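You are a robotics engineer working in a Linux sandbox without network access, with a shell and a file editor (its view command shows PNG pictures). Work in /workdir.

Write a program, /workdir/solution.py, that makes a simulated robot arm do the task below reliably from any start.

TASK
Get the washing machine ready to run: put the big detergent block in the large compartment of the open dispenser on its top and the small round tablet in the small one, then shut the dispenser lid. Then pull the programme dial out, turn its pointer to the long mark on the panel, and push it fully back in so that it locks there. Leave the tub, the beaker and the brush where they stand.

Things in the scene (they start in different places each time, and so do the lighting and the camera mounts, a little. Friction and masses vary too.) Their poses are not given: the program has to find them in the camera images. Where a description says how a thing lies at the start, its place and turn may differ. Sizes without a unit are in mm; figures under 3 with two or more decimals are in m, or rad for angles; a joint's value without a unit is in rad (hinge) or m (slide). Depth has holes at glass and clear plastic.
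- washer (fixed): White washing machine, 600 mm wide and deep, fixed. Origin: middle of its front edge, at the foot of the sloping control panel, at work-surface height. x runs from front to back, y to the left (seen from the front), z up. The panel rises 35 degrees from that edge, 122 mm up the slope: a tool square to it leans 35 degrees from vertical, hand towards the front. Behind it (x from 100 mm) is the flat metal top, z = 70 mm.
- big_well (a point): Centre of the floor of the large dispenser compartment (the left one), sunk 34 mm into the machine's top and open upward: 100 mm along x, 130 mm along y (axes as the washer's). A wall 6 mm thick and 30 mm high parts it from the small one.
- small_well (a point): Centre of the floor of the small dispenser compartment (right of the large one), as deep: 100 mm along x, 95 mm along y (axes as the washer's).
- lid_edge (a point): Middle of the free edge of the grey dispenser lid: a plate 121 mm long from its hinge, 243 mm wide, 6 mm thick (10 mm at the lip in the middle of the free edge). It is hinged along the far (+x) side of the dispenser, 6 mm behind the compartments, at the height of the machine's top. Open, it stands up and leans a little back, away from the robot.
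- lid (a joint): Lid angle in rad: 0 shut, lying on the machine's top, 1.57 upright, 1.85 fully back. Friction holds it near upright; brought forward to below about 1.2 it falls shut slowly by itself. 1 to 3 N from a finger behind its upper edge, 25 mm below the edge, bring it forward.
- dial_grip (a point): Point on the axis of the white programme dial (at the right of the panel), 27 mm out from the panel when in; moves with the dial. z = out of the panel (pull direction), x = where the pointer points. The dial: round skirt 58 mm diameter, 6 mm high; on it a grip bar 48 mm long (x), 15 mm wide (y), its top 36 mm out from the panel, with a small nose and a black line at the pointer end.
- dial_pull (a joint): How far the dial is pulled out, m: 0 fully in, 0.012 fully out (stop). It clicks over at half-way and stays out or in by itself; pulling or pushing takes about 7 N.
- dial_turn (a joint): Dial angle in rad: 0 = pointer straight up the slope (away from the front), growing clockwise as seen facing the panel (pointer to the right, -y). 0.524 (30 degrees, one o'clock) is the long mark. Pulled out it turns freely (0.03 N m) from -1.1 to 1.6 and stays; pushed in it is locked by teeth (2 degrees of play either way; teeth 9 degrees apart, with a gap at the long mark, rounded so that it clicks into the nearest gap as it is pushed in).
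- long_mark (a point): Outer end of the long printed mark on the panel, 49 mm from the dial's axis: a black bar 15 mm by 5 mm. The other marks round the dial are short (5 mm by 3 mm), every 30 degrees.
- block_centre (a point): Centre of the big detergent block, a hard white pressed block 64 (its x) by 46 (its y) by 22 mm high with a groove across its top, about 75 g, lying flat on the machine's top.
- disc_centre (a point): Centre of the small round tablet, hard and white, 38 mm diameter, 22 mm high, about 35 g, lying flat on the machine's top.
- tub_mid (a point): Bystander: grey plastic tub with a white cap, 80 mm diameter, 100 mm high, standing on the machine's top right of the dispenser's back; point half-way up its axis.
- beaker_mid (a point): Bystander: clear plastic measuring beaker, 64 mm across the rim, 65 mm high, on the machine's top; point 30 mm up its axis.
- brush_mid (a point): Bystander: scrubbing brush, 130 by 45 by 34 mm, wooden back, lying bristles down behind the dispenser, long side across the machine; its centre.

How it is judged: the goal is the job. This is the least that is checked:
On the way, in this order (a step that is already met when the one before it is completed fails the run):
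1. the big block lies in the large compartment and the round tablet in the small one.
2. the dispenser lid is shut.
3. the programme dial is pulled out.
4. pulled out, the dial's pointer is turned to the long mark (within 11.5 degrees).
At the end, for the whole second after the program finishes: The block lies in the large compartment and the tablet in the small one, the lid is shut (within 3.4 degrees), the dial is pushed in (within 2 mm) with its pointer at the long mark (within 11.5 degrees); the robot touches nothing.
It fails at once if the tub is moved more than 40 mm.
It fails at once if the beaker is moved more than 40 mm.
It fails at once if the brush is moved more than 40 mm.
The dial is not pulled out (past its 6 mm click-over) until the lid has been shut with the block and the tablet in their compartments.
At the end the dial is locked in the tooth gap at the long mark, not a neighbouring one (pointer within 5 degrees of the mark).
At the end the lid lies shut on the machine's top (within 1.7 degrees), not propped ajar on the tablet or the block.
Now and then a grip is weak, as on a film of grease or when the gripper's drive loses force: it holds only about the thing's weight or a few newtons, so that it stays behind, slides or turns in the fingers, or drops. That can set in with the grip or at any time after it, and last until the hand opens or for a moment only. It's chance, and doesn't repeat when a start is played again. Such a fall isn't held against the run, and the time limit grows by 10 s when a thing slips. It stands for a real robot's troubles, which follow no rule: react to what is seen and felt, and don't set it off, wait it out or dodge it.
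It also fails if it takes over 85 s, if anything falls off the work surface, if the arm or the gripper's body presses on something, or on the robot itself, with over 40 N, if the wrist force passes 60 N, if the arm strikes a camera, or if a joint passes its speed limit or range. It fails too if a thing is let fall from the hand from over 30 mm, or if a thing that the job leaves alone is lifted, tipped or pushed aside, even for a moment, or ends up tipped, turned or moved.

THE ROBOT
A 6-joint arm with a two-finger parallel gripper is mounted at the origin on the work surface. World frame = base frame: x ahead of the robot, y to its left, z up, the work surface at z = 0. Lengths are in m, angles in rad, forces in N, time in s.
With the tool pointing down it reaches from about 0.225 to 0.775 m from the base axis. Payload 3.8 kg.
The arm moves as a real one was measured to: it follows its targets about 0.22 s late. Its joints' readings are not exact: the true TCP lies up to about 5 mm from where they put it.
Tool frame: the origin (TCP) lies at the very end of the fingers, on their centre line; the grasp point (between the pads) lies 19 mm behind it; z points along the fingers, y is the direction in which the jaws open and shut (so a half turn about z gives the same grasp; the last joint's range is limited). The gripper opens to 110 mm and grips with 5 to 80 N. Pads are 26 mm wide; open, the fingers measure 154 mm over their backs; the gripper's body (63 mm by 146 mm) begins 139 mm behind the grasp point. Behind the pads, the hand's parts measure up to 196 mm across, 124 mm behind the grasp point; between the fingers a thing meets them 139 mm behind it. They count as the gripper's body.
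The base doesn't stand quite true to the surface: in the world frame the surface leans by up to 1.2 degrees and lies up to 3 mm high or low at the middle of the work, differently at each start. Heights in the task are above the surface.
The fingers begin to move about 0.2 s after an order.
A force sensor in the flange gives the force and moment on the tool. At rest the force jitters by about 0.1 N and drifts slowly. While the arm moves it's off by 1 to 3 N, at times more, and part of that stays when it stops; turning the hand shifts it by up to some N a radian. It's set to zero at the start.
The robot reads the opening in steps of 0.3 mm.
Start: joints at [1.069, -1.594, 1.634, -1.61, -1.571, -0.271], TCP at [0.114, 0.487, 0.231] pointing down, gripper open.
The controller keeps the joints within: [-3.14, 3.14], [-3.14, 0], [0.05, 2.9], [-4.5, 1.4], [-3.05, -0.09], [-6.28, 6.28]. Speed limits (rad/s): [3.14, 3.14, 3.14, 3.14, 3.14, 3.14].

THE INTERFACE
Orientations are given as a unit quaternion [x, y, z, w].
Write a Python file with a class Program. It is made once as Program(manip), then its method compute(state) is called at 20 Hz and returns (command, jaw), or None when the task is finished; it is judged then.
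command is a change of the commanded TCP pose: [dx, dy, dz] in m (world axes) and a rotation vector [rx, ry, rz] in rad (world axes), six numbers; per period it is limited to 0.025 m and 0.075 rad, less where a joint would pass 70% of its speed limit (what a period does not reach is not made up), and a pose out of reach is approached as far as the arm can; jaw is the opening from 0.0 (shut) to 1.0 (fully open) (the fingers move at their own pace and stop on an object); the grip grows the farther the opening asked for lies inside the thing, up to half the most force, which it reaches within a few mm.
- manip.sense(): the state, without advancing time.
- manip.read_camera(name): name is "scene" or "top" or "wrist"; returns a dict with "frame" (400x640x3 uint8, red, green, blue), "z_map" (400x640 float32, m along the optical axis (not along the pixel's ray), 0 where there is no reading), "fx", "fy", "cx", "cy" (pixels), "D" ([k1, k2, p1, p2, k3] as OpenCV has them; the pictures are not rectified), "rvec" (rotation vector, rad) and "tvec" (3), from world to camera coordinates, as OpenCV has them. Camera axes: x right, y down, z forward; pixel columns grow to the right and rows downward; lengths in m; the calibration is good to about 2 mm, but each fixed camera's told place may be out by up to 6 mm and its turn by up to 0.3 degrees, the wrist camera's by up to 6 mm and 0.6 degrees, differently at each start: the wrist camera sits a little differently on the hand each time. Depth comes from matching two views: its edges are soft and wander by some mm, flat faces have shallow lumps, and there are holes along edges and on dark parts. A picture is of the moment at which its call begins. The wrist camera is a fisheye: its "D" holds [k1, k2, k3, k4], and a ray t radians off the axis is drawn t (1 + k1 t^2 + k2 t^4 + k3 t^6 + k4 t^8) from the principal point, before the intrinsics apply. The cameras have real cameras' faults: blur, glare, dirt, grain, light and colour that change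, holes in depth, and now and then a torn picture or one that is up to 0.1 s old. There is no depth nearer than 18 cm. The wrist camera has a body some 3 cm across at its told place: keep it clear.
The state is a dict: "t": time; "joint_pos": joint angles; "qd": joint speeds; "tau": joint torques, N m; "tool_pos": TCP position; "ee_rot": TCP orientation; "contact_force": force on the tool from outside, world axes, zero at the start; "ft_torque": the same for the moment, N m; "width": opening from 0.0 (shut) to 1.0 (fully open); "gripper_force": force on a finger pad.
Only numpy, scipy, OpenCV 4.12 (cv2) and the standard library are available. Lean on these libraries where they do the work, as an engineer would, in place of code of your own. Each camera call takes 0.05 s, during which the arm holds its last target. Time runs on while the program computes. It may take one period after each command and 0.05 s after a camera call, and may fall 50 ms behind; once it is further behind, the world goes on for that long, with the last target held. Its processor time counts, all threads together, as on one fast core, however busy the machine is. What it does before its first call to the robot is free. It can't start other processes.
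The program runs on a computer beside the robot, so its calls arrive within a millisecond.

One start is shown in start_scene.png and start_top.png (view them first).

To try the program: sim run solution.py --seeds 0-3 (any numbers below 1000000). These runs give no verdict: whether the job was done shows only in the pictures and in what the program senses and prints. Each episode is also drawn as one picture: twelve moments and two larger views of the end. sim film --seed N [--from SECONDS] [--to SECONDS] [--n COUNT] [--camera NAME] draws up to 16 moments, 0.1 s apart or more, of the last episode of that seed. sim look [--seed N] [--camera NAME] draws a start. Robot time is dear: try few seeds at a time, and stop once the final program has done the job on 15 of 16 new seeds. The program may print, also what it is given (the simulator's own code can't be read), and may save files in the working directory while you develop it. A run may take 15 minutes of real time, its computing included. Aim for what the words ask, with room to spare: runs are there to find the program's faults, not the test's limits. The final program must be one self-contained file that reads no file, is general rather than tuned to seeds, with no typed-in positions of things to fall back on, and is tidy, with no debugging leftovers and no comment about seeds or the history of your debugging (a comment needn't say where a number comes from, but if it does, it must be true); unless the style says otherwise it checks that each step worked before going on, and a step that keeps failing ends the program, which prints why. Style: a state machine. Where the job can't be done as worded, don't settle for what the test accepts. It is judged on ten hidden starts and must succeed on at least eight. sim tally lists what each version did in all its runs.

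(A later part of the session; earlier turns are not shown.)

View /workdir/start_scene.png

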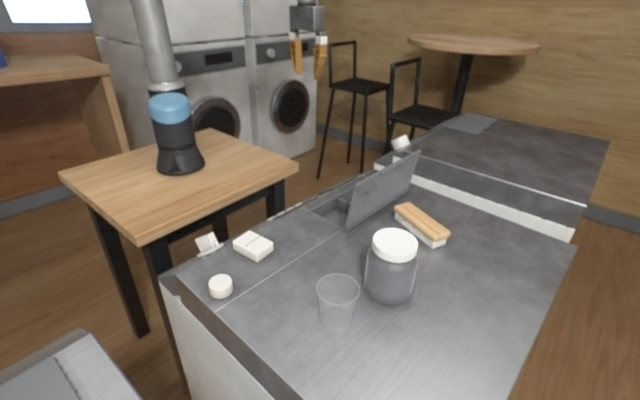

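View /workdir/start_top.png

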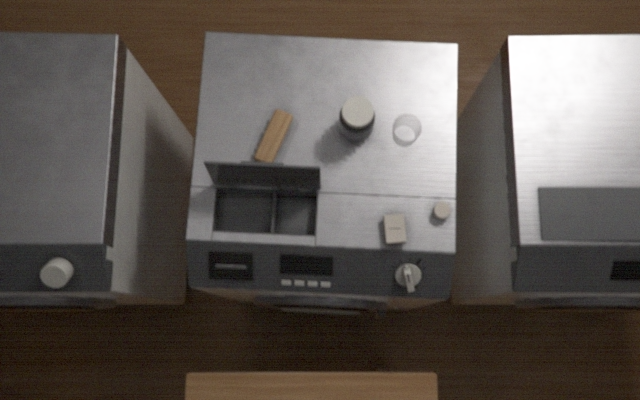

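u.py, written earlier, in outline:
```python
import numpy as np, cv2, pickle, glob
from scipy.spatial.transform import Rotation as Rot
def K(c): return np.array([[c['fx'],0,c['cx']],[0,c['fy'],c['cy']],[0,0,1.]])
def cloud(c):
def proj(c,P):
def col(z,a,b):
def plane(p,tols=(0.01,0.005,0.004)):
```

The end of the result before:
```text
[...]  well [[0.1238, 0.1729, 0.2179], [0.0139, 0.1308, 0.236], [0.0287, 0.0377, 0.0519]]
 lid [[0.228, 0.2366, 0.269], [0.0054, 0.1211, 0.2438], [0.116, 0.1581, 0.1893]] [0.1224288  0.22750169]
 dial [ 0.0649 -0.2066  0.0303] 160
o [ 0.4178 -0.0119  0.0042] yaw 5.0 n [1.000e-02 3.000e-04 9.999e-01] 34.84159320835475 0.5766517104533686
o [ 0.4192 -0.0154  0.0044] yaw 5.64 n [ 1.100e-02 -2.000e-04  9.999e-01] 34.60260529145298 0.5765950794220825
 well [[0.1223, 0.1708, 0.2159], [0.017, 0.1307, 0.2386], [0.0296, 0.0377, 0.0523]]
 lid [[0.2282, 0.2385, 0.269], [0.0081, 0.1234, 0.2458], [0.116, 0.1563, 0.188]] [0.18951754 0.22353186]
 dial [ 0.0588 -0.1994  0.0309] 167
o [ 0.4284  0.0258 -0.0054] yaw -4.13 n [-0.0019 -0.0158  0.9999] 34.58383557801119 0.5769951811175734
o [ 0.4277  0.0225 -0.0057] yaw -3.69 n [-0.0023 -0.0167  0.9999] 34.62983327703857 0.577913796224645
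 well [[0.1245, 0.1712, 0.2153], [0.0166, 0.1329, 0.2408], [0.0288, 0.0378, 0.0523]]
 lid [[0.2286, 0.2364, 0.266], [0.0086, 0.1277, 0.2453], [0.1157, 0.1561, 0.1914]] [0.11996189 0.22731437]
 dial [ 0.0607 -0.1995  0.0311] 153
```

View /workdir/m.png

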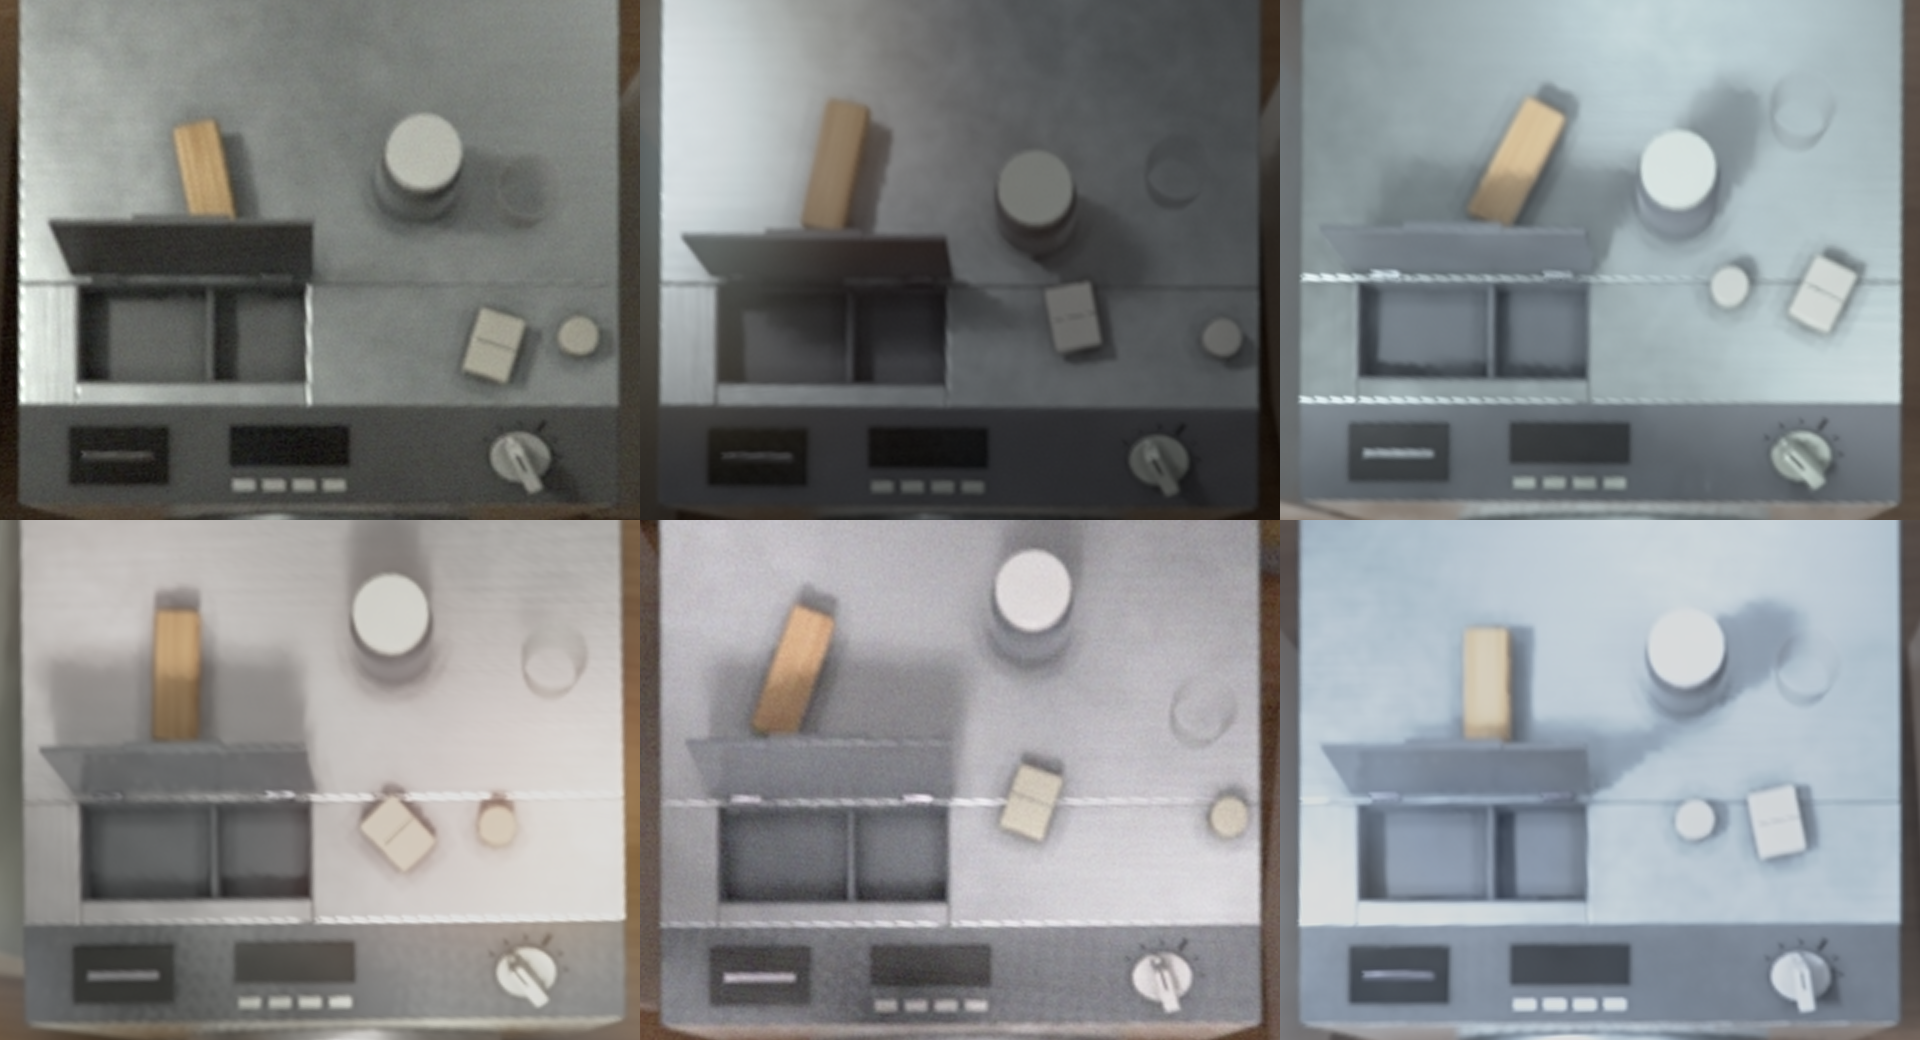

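```bash
cd /workdir; cat u.py > probe1.py; cat >> probe1.py <<'E'
import os
class Program:
    def __init__(s,m): s.m=m; s.g=None; s.log=[]; s.ims={}; s.jaw=1.
    def compute(s,st):
        s.st=st
        if s.g is None: s.p=st['tool_pos'].copy(); s.r=Rot.from_quat(st['ee_rot']); s.g=s.run()
        p,r=s.p.copy(),s.r
        try: next(s.g)
        except StopIteration:
            pickle.dump((s.log,s.ims,s.R,s.o),open(f'/workdir/data/p1_{s.o[0]:.3f}.pkl','wb')); return None
        s.log.append(dict(st,cmd=s.p.copy(),jaw=s.jaw))
        return np.r_[s.p-p,(s.r*r.inv()).as_rotvec()],s.jaw
    def move(s,p,r,v=0.3,w=1.2,settle=12):
        p0,r0=s.p.copy(),s.r; rv=(r*r0.inv()).as_rotvec()
        n=int(max(np.linalg.norm(p-p0)/v,np.linalg.norm(rv)/w,0.3)*1.57/0.05)+1
        for i in range(1,n+1):
            a=0.5-0.5*np.cos(np.pi*i/n); s.p=p0+a*(p-p0); s.r=Rot.from_rotvec(a*rv)*r0; yield
        for i in range(settle): yield
        print('t',round(s.st['t'],2),'err',((s.st['tool_pos']-s.p)*1e3).round(2),s.st['contact_force'].round(1))
    def wait(s,n):
        for i in range(n): yield
    def snap(s,n,cams=('wrist','wrist')): s.ims[n]=(s.st,[s.m.read_camera(c) for c in cams])
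    def run(s):
        s.snap('start',('top','wrist'))
        R,o=washer(cloud(s.ims['start'][1][0])); s.R,s.o=R,o
        W=lambda *p:o+R@np.array(p)
        D=lambda yaw,t=0:Rot.from_matrix(R)*Rot.from_euler('y',-t)*Rot.from_euler('z',yaw)*Rot.from_euler('y',np.pi)
        yield from s.move(W(0.1,0.12,0.23),D(0),settle=0)
        yield from s.move(W(0.15,-0.14,0.135),D(0)); s.snap('open',('wrist','wrist','scene','top'))
        s.jaw=0; yield from s.wait(30); s.snap('y0',('wrist','wrist','scene'))
        yield from s.move(W(0.15,-0.14,0.135),D(0.8)); s.snap('y+',('wrist','wrist','scene'))
        yield from s.move(W(0.15,-0.14,0.135),D(-0.8)); s.snap('y-',('wrist','wrist','scene'))
        yield from s.move(W(0.15,0.11,0.135),D(0)); s.snap('well',('wrist','wrist','top'))
        yield from s.move(W(0.125,-0.015,0.135),D(0),settle=0)
        yield from s.move(W(0.125,-0.015,0.095),D(0))
        f0=s.st['contact_force']
        for i in range(90):
            s.p=s.p-[0,0,0.0005]; yield
            if (s.st['contact_force']-f0)[2]>3: break
        print('touch',(s.st['tool_pos']-o)@R)
        for i in range(8):
            print(((s.st['tool_pos']-o)@R)[2].round(4),((s.p-o)@R)[2].round(4),(s.st['contact_force']-f0).round(1)); yield
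        yield from s.move(W(0.125,-0.015,0.15),D(0),settle=0)
        a=np.radians(35); dial=W(0.06*np.cos(a),-0.2,0.06*np.sin(a)); n=R@[-np.sin(a),0,np.cos(a)]
        s.jaw=0.7
        yield from s.move(dial+n*0.08,D(0,a)); s.snap('dial80')
        yield from s.move(dial+n*0.05,D(0,a)); s.snap('dial50',('wrist','wrist','scene'))
        print(s.st['joint_pos'])
E
time sim run probe1.py --seeds 2-4; ls data
```

```text
seed 2: ran (24.45 s)
  peaks (forces smoothed over 0.04 s; joint_speed as a share of its limit): {'wrist_N': 23.76, 'joint_speed': 0.37}
  printed:
    o [ 0.4088 -0.0553  0.002 ] yaw 2.72 n [-0.0058 -0.0143  0.9999] 34.449171500594666 0.5738049620940159
    t 3.1 err [-6.57  7.35 -0.06] [-2.  -1.5 -0.4]
    t 5.2 err [-0.02  0.1   0.04] [-2.4 -0.9 -0.2]
    t 8.7 err [ 0.    0.   -0.01] [-0.5 -1.5 -0.2]
    t 11.55 err [ 0.01 -0.    0.  ] [-4.3 -0.4  0.6]
    t 13.65 err [ 0.01 -0.12 -0.01] [-2.3 -1.7 -0.2]
    t 14.5 err [ 5.44 30.5   0.51] [-3.1 -2.6 -0.7]
    t 15.6 err [ 0.   -0.01  0.1 ] [-2.7 -1.1  1.1]
    touch [ 0.12485319 -0.01548636  0.06225677]
    0.0623 0.06 [-1.7  0.2  3.6]
    0.062 0.06 [-3.   0.9  8.4]
    0.0617 0.06 [-4.7  1.4 12.5]
    0.0616 0.06 [-5.9  1.8 15.9]
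    0.0615 0.06 [-6.5  2.1 18. ]
    0.0614 0.06 [-7.1  1.9 19.3]
    0.0614 0.06 [-7.4  2.1 20.3]
    0.0614 0.06 [-7.5  2.3 20.7]
    t 20.0 err [  0.99  -0.04 -35.15] [-2.8 -2.3 -0.1]
    t 21.8 err [0.06 0.11 0.01] [-2.6 -1.6 -0.4]
    t 23.0 err [-0.04  0.    0.06] [-3.4 -1.6  0.4]
    [-1.219632 -1.725636  2.41506  -2.456556 -0.981432 -1.202964]
seed 3: ran (24.45 s)
  peaks (forces smoothed over 0.04 s; joint_speed as a share of its limit): {'wrist_N': 21.35, 'joint_speed': 0.39}
  printed:
    o [ 0.434   0.0017 -0.001 ] yaw -3.69 n [-0.0186 -0.0016  0.9998] 34.010073315319055 0.5742173770830424
    t 3.05 err [-7.44  6.73 -0.  ] [-0.2 -3.  -0.4]
    t 5.15 err [-0.02  0.1   0.04] [ 0.3 -2.5 -1.3]
    t 8.65 err [-0. -0.  0.] [ 0.4 -0.9 -1.1]
    t 11.5 err [-0. -0.  0.] [-1.5 -3.1 -1.5]
    t 13.6 err [-0.01 -0.12 -0.  ] [ 0.5 -2.9 -1.5]
    t 14.45 err [ 8.77 29.57  0.3 ] [-0.4 -2.5 -1.3]
    t 15.55 err [-0.01  0.    0.1 ] [ 0.5 -3.1 -0.9]
    touch [ 0.12442215 -0.01510441  0.06171401]
    0.0617 0.0595 [-0.8  0.5  3.4]
    0.0614 0.0595 [-3.   0.8  7.9]
    0.0612 0.0595 [-4.4  0.9 11.8]
    0.061 0.0595 [-6.1  1.2 15.7]
    0.0609 0.0595 [-7.   1.6 17.8]
    0.0609 0.0595 [-7.8  1.5 19.1]
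    0.0608 0.0595 [-8.1  1.3 19.7]
    0.0608 0.0595 [-8.4  1.4 20.5]
    t 20.0 err [  1.27  -0.22 -35.34] [-0.5 -2.1  0.1]
    t 21.8 err [0.06 0.1  0.02] [ 0.3 -2.5  0.5]
    t 23.0 err [-0.05  0.01  0.06] [ 0.2 -2.6  0.5]
    [-1.119624 -1.856208  2.561784 -2.618832 -1.031916 -0.95886 ]
seed 4: ran (22.4 s)
  peaks (forces smoothed over 0.04 s; joint_speed as a share of its limit): {'wrist_N': 24.23, 'joint_speed': 0.43}
  printed:
    o [ 0.393   0.0696 -0.0061] yaw 5.54 n [0.0112 0.0016 0.9999] 35.12802088150157 0.5804434848645665
    t 2.55 err [-9.33  7.55  0.21] [0.6 4.8 0.1]
    t 4.65 err [-0.03  0.1   0.04] [0.8 6.7 0.1]
    t 8.15 err [-0.01 -0.   -0.  ] [ 0.4  3.6 -0.2]
    t 11.0 err [-0.01 -0.   -0.  ] [ 3.8  8.4 -0.2]
    t 13.1 err [ 0.02 -0.12  0.  ] [0.6 5.7 0.1]
    t 13.95 err [3.950e+00 3.058e+01 3.000e-02] [ 0.4  5.3 -0.4]
    t 15.05 err [-0.01 -0.    0.1 ] [1.3 4.8 0.2]
    touch [ 0.12526832 -0.01500821  0.07726223]
    0.0773 0.075 [-1.8  1.6  5.5]
    0.077 0.075 [-3.9  1.6 10.1]
    0.0768 0.075 [-5.7  1.6 14.5]
    0.0766 0.075 [-7.1  1.4 17.7]
    0.0765 0.075 [-7.5  1.1 19.7]
    0.0764 0.075 [-8.5  1.6 21.1]
    0.0764 0.075 [-9.   1.8 22.2]
    0.0764 0.075 [-8.9  1.7 22.9]
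    t 17.95 err [  0.4   -0.11 -29.27] [1.5 6.6 0.8]
    t 19.75 err [0.04 0.1  0.02] [ 0.1  6.9 -2.1]
    t 20.95 err [-0.05 -0.01  0.08] [-1.   5.9 -1.7]
    [-1.037136 -1.965336  2.599104 -2.486496 -1.034364 -1.056132]
seed 2 drawn, picture: /workdir/pics/film_9_2.png
seed 3 drawn, picture: /workdir/pics/film_9_3.png
seed 4 drawn, picture: /workdir/pics/film_9_4.png
3 run
p1_0.393.pkl
p1_0.409.pkl
p1_0.434.pkl
start0_1357.pkl
start1_1359.pkl
start2_1358.pkl
start3_1363.pkl
start4_2447.pkl
start5_2445.pkl

real	0m18.553s
user	0m0.015s
sys	0m0.010s
```

```bash
cd /workdir; python3 -c "
from u import *
log,ims,R,o=pickle.load(open('data/p1_0.409.pkl','rb'))
rows=[]
for n in ['open','y0','y+','well','dial50']:
    st,cs=ims[n]; L=(cloud(cs[0])-o)@R
    rows.append(np.hstack([cs[0]['frame'][...,::-1],col(L[...,2],0.0,0.16),cs[2]['frame'][...,::-1]]))
cv2.imwrite('m.png',np.vstack(rows))
for l in log[95:130]: print(round(l['t'],2),l['jaw'],round(l['width']*110,1),l['gripper_force'])
"
```

View /workdir/m.png

View /workdir/pics/film_9_4.png

```text
4.85 1.0 110.0 0.0
4.9 1.0 110.0 0.0
4.95 1.0 110.0 0.0
5.0 1.0 110.0 0.0
5.05 1.0 110.0 0.0
5.1 1.0 110.0 0.0
5.15 1.0 110.0 0.0
5.2 0 110.0 0.0
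5.45 0 110.0 0.0
5.5 0 110.0 0.0
5.55 0 110.0 0.0
5.6 0 110.0 0.0
5.65 0 100.9 0.0
5.7 0 84.0 0.0
5.75 0 64.8 0.0
5.8 0 44.3 0.0
5.85 0 23.5 0.0
5.9 0 8.3 0.0
5.95 0 3.1 0.0
6.0 0 0.9 0.0
6.05 0 0.3 0.0
6.1 0 0.3 0.0
6.15 0 0.3 0.0
6.2 0 0.3 0.0
6.25 0 0.3 0.0
6.3 0 0.3 0.0
6.35 0 0.3 0.0
6.4 0 0.3 0.0
6.45 0 0.3 0.0
6.5 0 0.3 0.0
6.55 0 0.3 0.0
6.6 0 0.3 0.0
6.65 0 0.3 0.0
6.7 0 0.3 0.0
6.75 0 0.3 0.0
```

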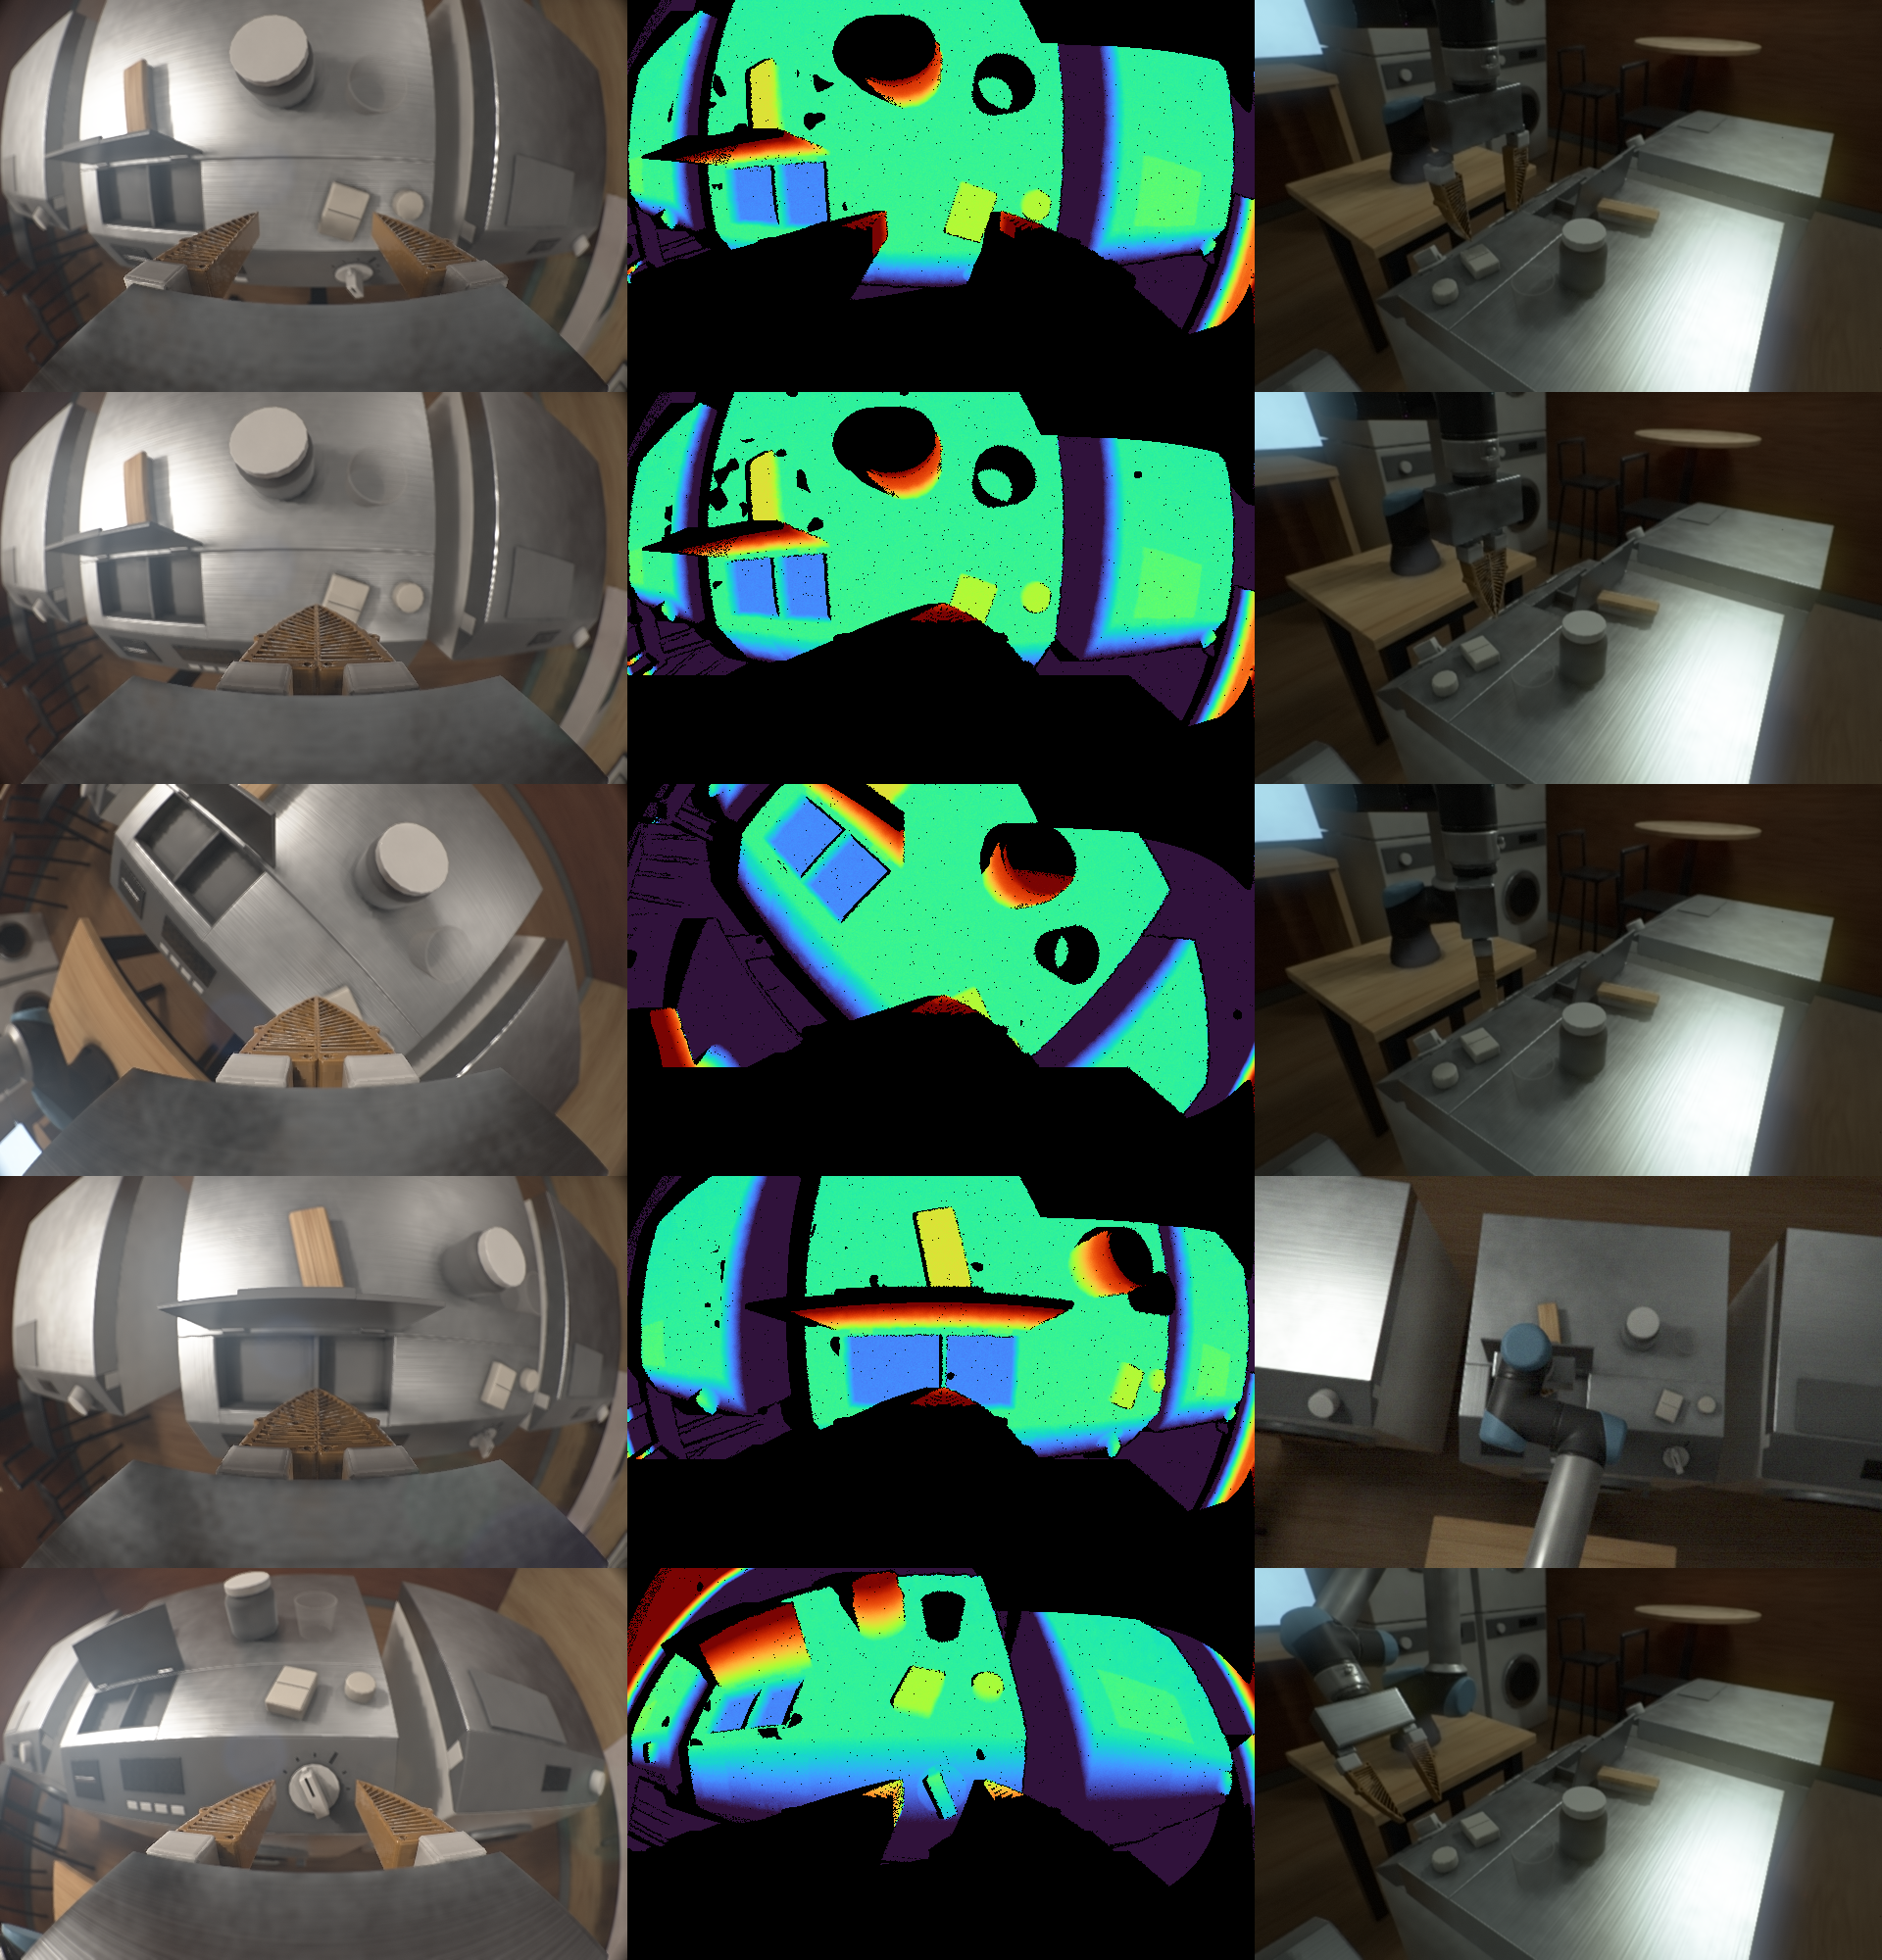

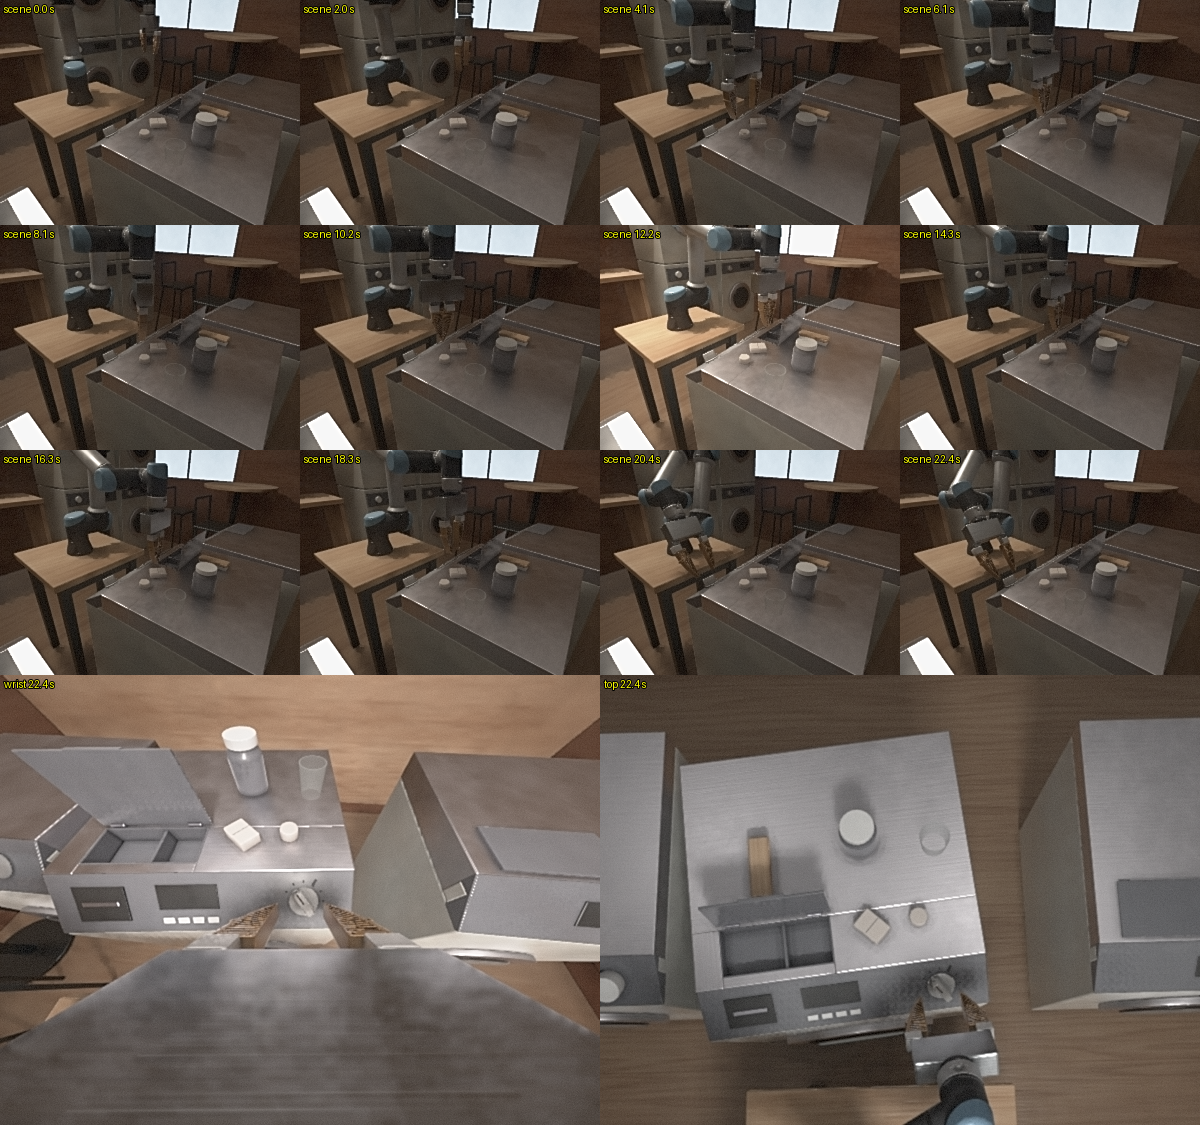

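```bash
cd /workdir; cat > a.py <<'E'
from u import *
np.set_printoptions(suppress=True,precision=4,linewidth=200)
rows=[]
for f in ['0.409','0.434','0.393']:
  log,ims,R,o=pickle.load(open(f'data/p1_{f}.pkl','rb')); print(f); row=[]
  for n in ['start','open','y0','y+','y-','well','dial80','dial50']:
    st,cs=ims[n]
    for c in cs[:2]:
      if len(c['D'])!=4: continue
      P=cloud(c); L=(P-o)@R
      T=(P-st['tool_pos'])@Rot.from_quat(st['ee_rot']).as_matrix()
      F=T[(abs(T[...,0])<0.03)&(abs(T[...,1])<0.09)&(T[...,2]<0.012)]
      s=''
      if n in('start','open','dial80','dial50'):
        for sg in (1,-1):
          G=F[F[:,1]*sg>0]; G2=G[(G[:,2]>-0.03)&(G[:,2]<-0.008)]
          s+=f" | tipz {np.percentile(G[:,2],98)*1e3:.1f} x {np.percentile(G2[:,0],[10,30,95]).round(4)*1e3} y {sg*np.percentile(sg*G2[:,1],[5,20]).round(4)*1e3}"
      if n!='start':
        m=(abs(L[...,2]-0.07)<0.015)&(L[...,0]>0.11)&(L[...,0]<0.4)&(abs(L[...,1])<0.28)
        c0,nn=plane(L[m],(0.005,0.002,0.002)); z=c0[2]-(nn[:2]@(np.array([0.125,-0.015])-c0[:2]))
        h=(L-c0)@nn; w=L[(abs(h+0.034)<0.003)&(L[...,0]>0.1)&(abs(L[...,1])<0.27)]
        pp=L[(h<-0.006)&(h>-0.06)&(L[...,0]<0.1)&(L[...,0]>0.02)&(abs(L[...,1])<0.27)]
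        c2,n2=plane(pp,(0.01,0.004,0.002,0.002)); ey=np.cross(n2,nn)
        ex=np.cross(ey,nn); xe=np.linalg.solve([nn,n2,[0,1,0]],[nn@c0,n2@c2,-0.1])[0]
        s=f"z {z:.4f} n {nn} sd {np.std(h[m&(abs(h)<0.004)]):.4f} yaw {np.degrees(np.arctan2(-ey[0],ey[1])):.2f} ang {np.degrees(np.arccos(nn@n2)):.2f} edge {xe:.4f}"+s
      print(n,s)
    if n=='open':
      im=np.zeros((400,1100,3),np.uint8)
      for p in F: cv2.circle(im,(int(450+p[1]*5000),int(300+p[2]*5000)),1,(255,255,255)); cv2.circle(im,(int(1000+p[0]*5000),int(300+p[2]*5000)),1,(0,255,255)); cv2.circle(im,(int(450+p[1]*2000),int(100+p[0]*2000)),1,(0,255,0))
      for x in (175,725,935,1065): im[:,x]=(0,0,255)
      im[300]=(0,0,255); row.append(im)
    if n=='dial50': row.append(cv2.resize(c['frame'][160:270,250:390,::-1],(509,400),interpolation=cv2.INTER_CUBIC))
  rows.append(np.hstack(row))
cv2.imwrite('m.png',np.vstack(rows))
E
python3 a.py
```

View /workdir/m.png

```text
0.409
start  | tipz -3.6 x [-8.3 -7.2 13.8] y [52.8 53.2] | tipz -4.4 x [-7.8 -6.9  5.2] y [-56.1 -56.3]
open z 0.0620 n [ 0.0081 -0.0007  1.    ] sd 0.0008 yaw -0.33 ang 35.15 edge 0.0850 | tipz -3.2 x [-8.2 -7.1 14.3] y [52.9 53.3] | tipz -2.5 x [-7.8 -7.3  4.7] y [-56.1 -56.4]
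open z 0.0621 n [ 0.0082 -0.0007  1.    ] sd 0.0008 yaw -0.29 ang 34.89 edge 0.0853 | tipz -1.2 x [-8.3 -7.2 14.1] y [53.  53.3] | tipz -3.7 x [-7.9 -7.   4.8] y [-56.2 -56.4]
y0 z 0.0620 n [ 0.008  -0.0007  1.    ] sd 0.0008 yaw -0.14 ang 32.56 edge 0.0869
y0 z 0.0621 n [ 0.0082 -0.0008  1.    ] sd 0.0008 yaw -0.12 ang 32.62 edge 0.0870
y+ z 0.0621 n [ 0.0059 -0.0015  1.    ] sd 0.0009 yaw 0.10 ang 33.92 edge 0.0890
y+ z 0.0621 n [ 0.0057 -0.0015  1.    ] sd 0.0009 yaw 0.09 ang 33.94 edge 0.0890
y- z 0.0623 n [ 0.0104 -0.002   0.9999] sd 0.0008 yaw -0.03 ang 34.08 edge 0.0856
y- z 0.0623 n [ 0.0103 -0.002   0.9999] sd 0.0008 yaw -0.17 ang 33.75 edge 0.0860
well z 0.0621 n [0.0096 0.0013 1.    ] sd 0.0009 yaw -0.10 ang 34.89 edge 0.0838
well z 0.0621 n [0.0095 0.0014 1.    ] sd 0.0009 yaw -0.15 ang 34.83 edge 0.0838
dial80 z 0.0607 n [ 0.0049 -0.0052  1.    ] sd 0.0008 yaw -0.05 ang 34.50 edge 0.0886 | tipz 2.1 x [-8.5 -7.9 13.8] y [36.7 37. ] | tipz -3.9 x [-8.2 -7.7 -5.4] y [-39.6 -40.2]
dial80 z 0.0607 n [ 0.0046 -0.0052  1.    ] sd 0.0008 yaw -0.06 ang 34.48 edge 0.0886 | tipz 4.9 x [-8.5 -8.  14.6] y [36.6 36.9] | tipz -5.2 x [-8.  -7.7 -4.5] y [-40.1 -40.8]
dial50 z 0.0608 n [ 0.0051 -0.0052  1.    ] sd 0.0008 yaw -0.08 ang 34.34 edge 0.0886 | tipz 1.9 x [-8.5 -7.8 15. ] y [36.6 36.7] | tipz -6.1 x [-8.2 -7.7 -5.3] y [-39.8 -40.5]
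dial50 z 0.0608 n [ 0.0049 -0.0052  1.    ] sd 0.0008 yaw -0.07 ang 34.41 edge 0.0884 | tipz 2.4 x [-8.5 -8.  12.6] y [36.6 37. ] | tipz -5.6 x [-8.1 -7.9 -5.3] y [-39.7 -40.5]
0.434
start  | tipz -3.5 x [-12.4 -11.1   9.3] y [54.  54.6] | tipz -4.6 x [-11.8 -10.9   0.8] y [-55.2 -55.5]
open z 0.0655 n [ 0.0086 -0.0133  0.9999] sd 0.0008 yaw -0.37 ang 35.02 edge 0.0890 | tipz -4.5 x [-12.2 -11.    9.8] y [54.3 54.5] | tipz -4.6 x [-12.1 -11.2   0.8] y [-55.3 -55.6]
open z 0.0655 n [ 0.0086 -0.0134  0.9999] sd 0.0008 yaw -0.37 ang 35.02 edge 0.0889 | tipz -1.3 x [-12.4 -10.9  11.3] y [54.2 54.5] | tipz -3.9 x [-12.2 -11.4   1.2] y [-55.2 -55.5]
y0 z 0.0655 n [ 0.0085 -0.0133  0.9999] sd 0.0008 yaw -0.20 ang 32.20 edge 0.0913
y0 z 0.0655 n [ 0.0084 -0.0133  0.9999] sd 0.0009 yaw -0.19 ang 32.20 edge 0.0912
y+ z 0.0651 n [ 0.0118 -0.0092  0.9999] sd 0.0008 yaw 0.06 ang 34.20 edge 0.0903
y+ z 0.0651 n [ 0.0118 -0.0091  0.9999] sd 0.0008 yaw -0.01 ang 34.21 edge 0.0900
y- z 0.0655 n [ 0.0034 -0.0141  0.9999] sd 0.0008 yaw 2.21 ang 33.21 edge 0.0848
y- z 0.0655 n [ 0.0033 -0.0141  0.9999] sd 0.0008 yaw 2.50 ang 32.63 edge 0.0847
well z 0.0636 n [ 0.0095 -0.0108  0.9999] sd 0.0009 yaw -0.51 ang 34.94 edge 0.0892
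well z 0.0636 n [ 0.0096 -0.0107  0.9999] sd 0.0009 yaw -0.35 ang 34.82 edge 0.0895
dial80 z 0.0649 n [ 0.0055 -0.0139  0.9999] sd 0.0008 yaw 0.02 ang 34.46 edge 0.0892 | tipz -1.9 x [-12.5 -12.   10.4] y [38.1 38.3] | tipz 0.6 x [-12.1 -11.7  -9.8] y [-39.  -39.3]
dial80 z 0.0649 n [ 0.0053 -0.0139  0.9999] sd 0.0008 yaw 0.07 ang 34.47 edge 0.0891 | tipz 0.9 x [-12.4 -11.8  10.3] y [38.  38.2] | tipz -3.7 x [-12.  -11.7  -9.7] y [-38.8 -39.4]
dial50 z 0.0652 n [ 0.0059 -0.014   0.9999] sd 0.0008 yaw 0.02 ang 34.34 edge 0.0891 | tipz 11.9 x [-12.3 -11.9  10.4] y [38.  38.2] | tipz 6.6 x [-12.5 -11.9  -9.5] y [-39.1 -39.6]
dial50 z 0.0651 n [ 0.0058 -0.0136  0.9999] sd 0.0008 yaw 0.04 ang 34.37 edge 0.0890 | tipz 11.9 x [-12.5 -12.   11.3] y [37.9 38.2] | tipz 5.0 x [-12.1 -11.8  -9.8] y [-39.1 -39.6]
0.393
start  | tipz -0.8 x [-13.6 -12.6   8.5] y [53.9 54.1] | tipz -0.4 x [-14.1 -13.6  -3. ] y [-54.8 -55.2]
open z 0.0754 n [ 0.0106 -0.0043  0.9999] sd 0.0008 yaw 1.12 ang 34.88 edge 0.1004 | tipz 3.9 x [-13.7 -12.6   8.8] y [53.9 54.2] | tipz 0.3 x [-14.3 -13.6  -3. ] y [-54.9 -55.2]
open z 0.0754 n [ 0.0107 -0.0044  0.9999] sd 0.0008 yaw 1.02 ang 34.84 edge 0.1006 | tipz 2.4 x [-13.5 -12.7   8.8] y [53.6 53.8] | tipz 1.4 x [-14.  -13.5  -3.1] y [-54.9 -55.2]
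y0 z 0.0754 n [ 0.0106 -0.0043  0.9999] sd 0.0008 yaw 1.08 ang 32.03 edge 0.1022
y0 z 0.0754 n [ 0.0107 -0.0044  0.9999] sd 0.0008 yaw 1.13 ang 32.12 edge 0.1021
y+ z 0.0750 n [ 0.0119 -0.0008  0.9999] sd 0.0008 yaw 1.40 ang 34.52 edge 0.1003
y+ z 0.0750 n [ 0.0118 -0.0008  0.9999] sd 0.0008 yaw 1.42 ang 34.59 edge 0.1003
y- z 0.0756 n [ 0.0075 -0.0062  1.    ] sd 0.0008 yaw 0.95 ang 34.83 edge 0.1002
y- z 0.0756 n [ 0.0074 -0.0061  1.    ] sd 0.0008 yaw 1.29 ang 34.83 edge 0.0995
well z 0.0742 n [ 0.0117 -0.0021  0.9999] sd 0.0008 yaw 1.25 ang 35.09 edge 0.1011
well z 0.0742 n [ 0.0116 -0.002   0.9999] sd 0.0009 yaw 1.21 ang 35.03 edge 0.1013
dial80 z 0.0760 n [ 0.0068 -0.0025  1.    ] sd 0.0008 yaw 1.44 ang 34.86 edge 0.1024 | tipz 2.4 x [-13.7 -13.2   8.1] y [37.7 38.1] | tipz -0.3 x [-14.2 -14.  -12.3] y [-38.1 -39.1]
dial80 z 0.0761 n [ 0.0068 -0.0026  1.    ] sd 0.0008 yaw 1.44 ang 34.85 edge 0.1025 | tipz 0.2 x [-13.8 -13.2   7.6] y [37.6 37.8] | tipz -3.1 x [-14.5 -14.1 -12.3] y [-38.3 -39.1]
dial50 z 0.0761 n [ 0.0071 -0.0027  1.    ] sd 0.0007 yaw 1.42 ang 34.86 edge 0.1023 | tipz 11.8 x [-13.8 -13.3   7.7] y [37.6 37.9] | tipz 12.0 x [-14.5 -14.1 -12.4] y [-37.9 -39.2]
dial50 z 0.0761 n [ 0.0072 -0.0025  1.    ] sd 0.0007 yaw 1.43 ang 34.84 edge 0.1023 | tipz 11.9 x [-13.7 -13.1   7. ] y [37.6 37.9] | tipz 12.0 x [-14.3 -14.  -11.9] y [-38.3 -39.4]
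```

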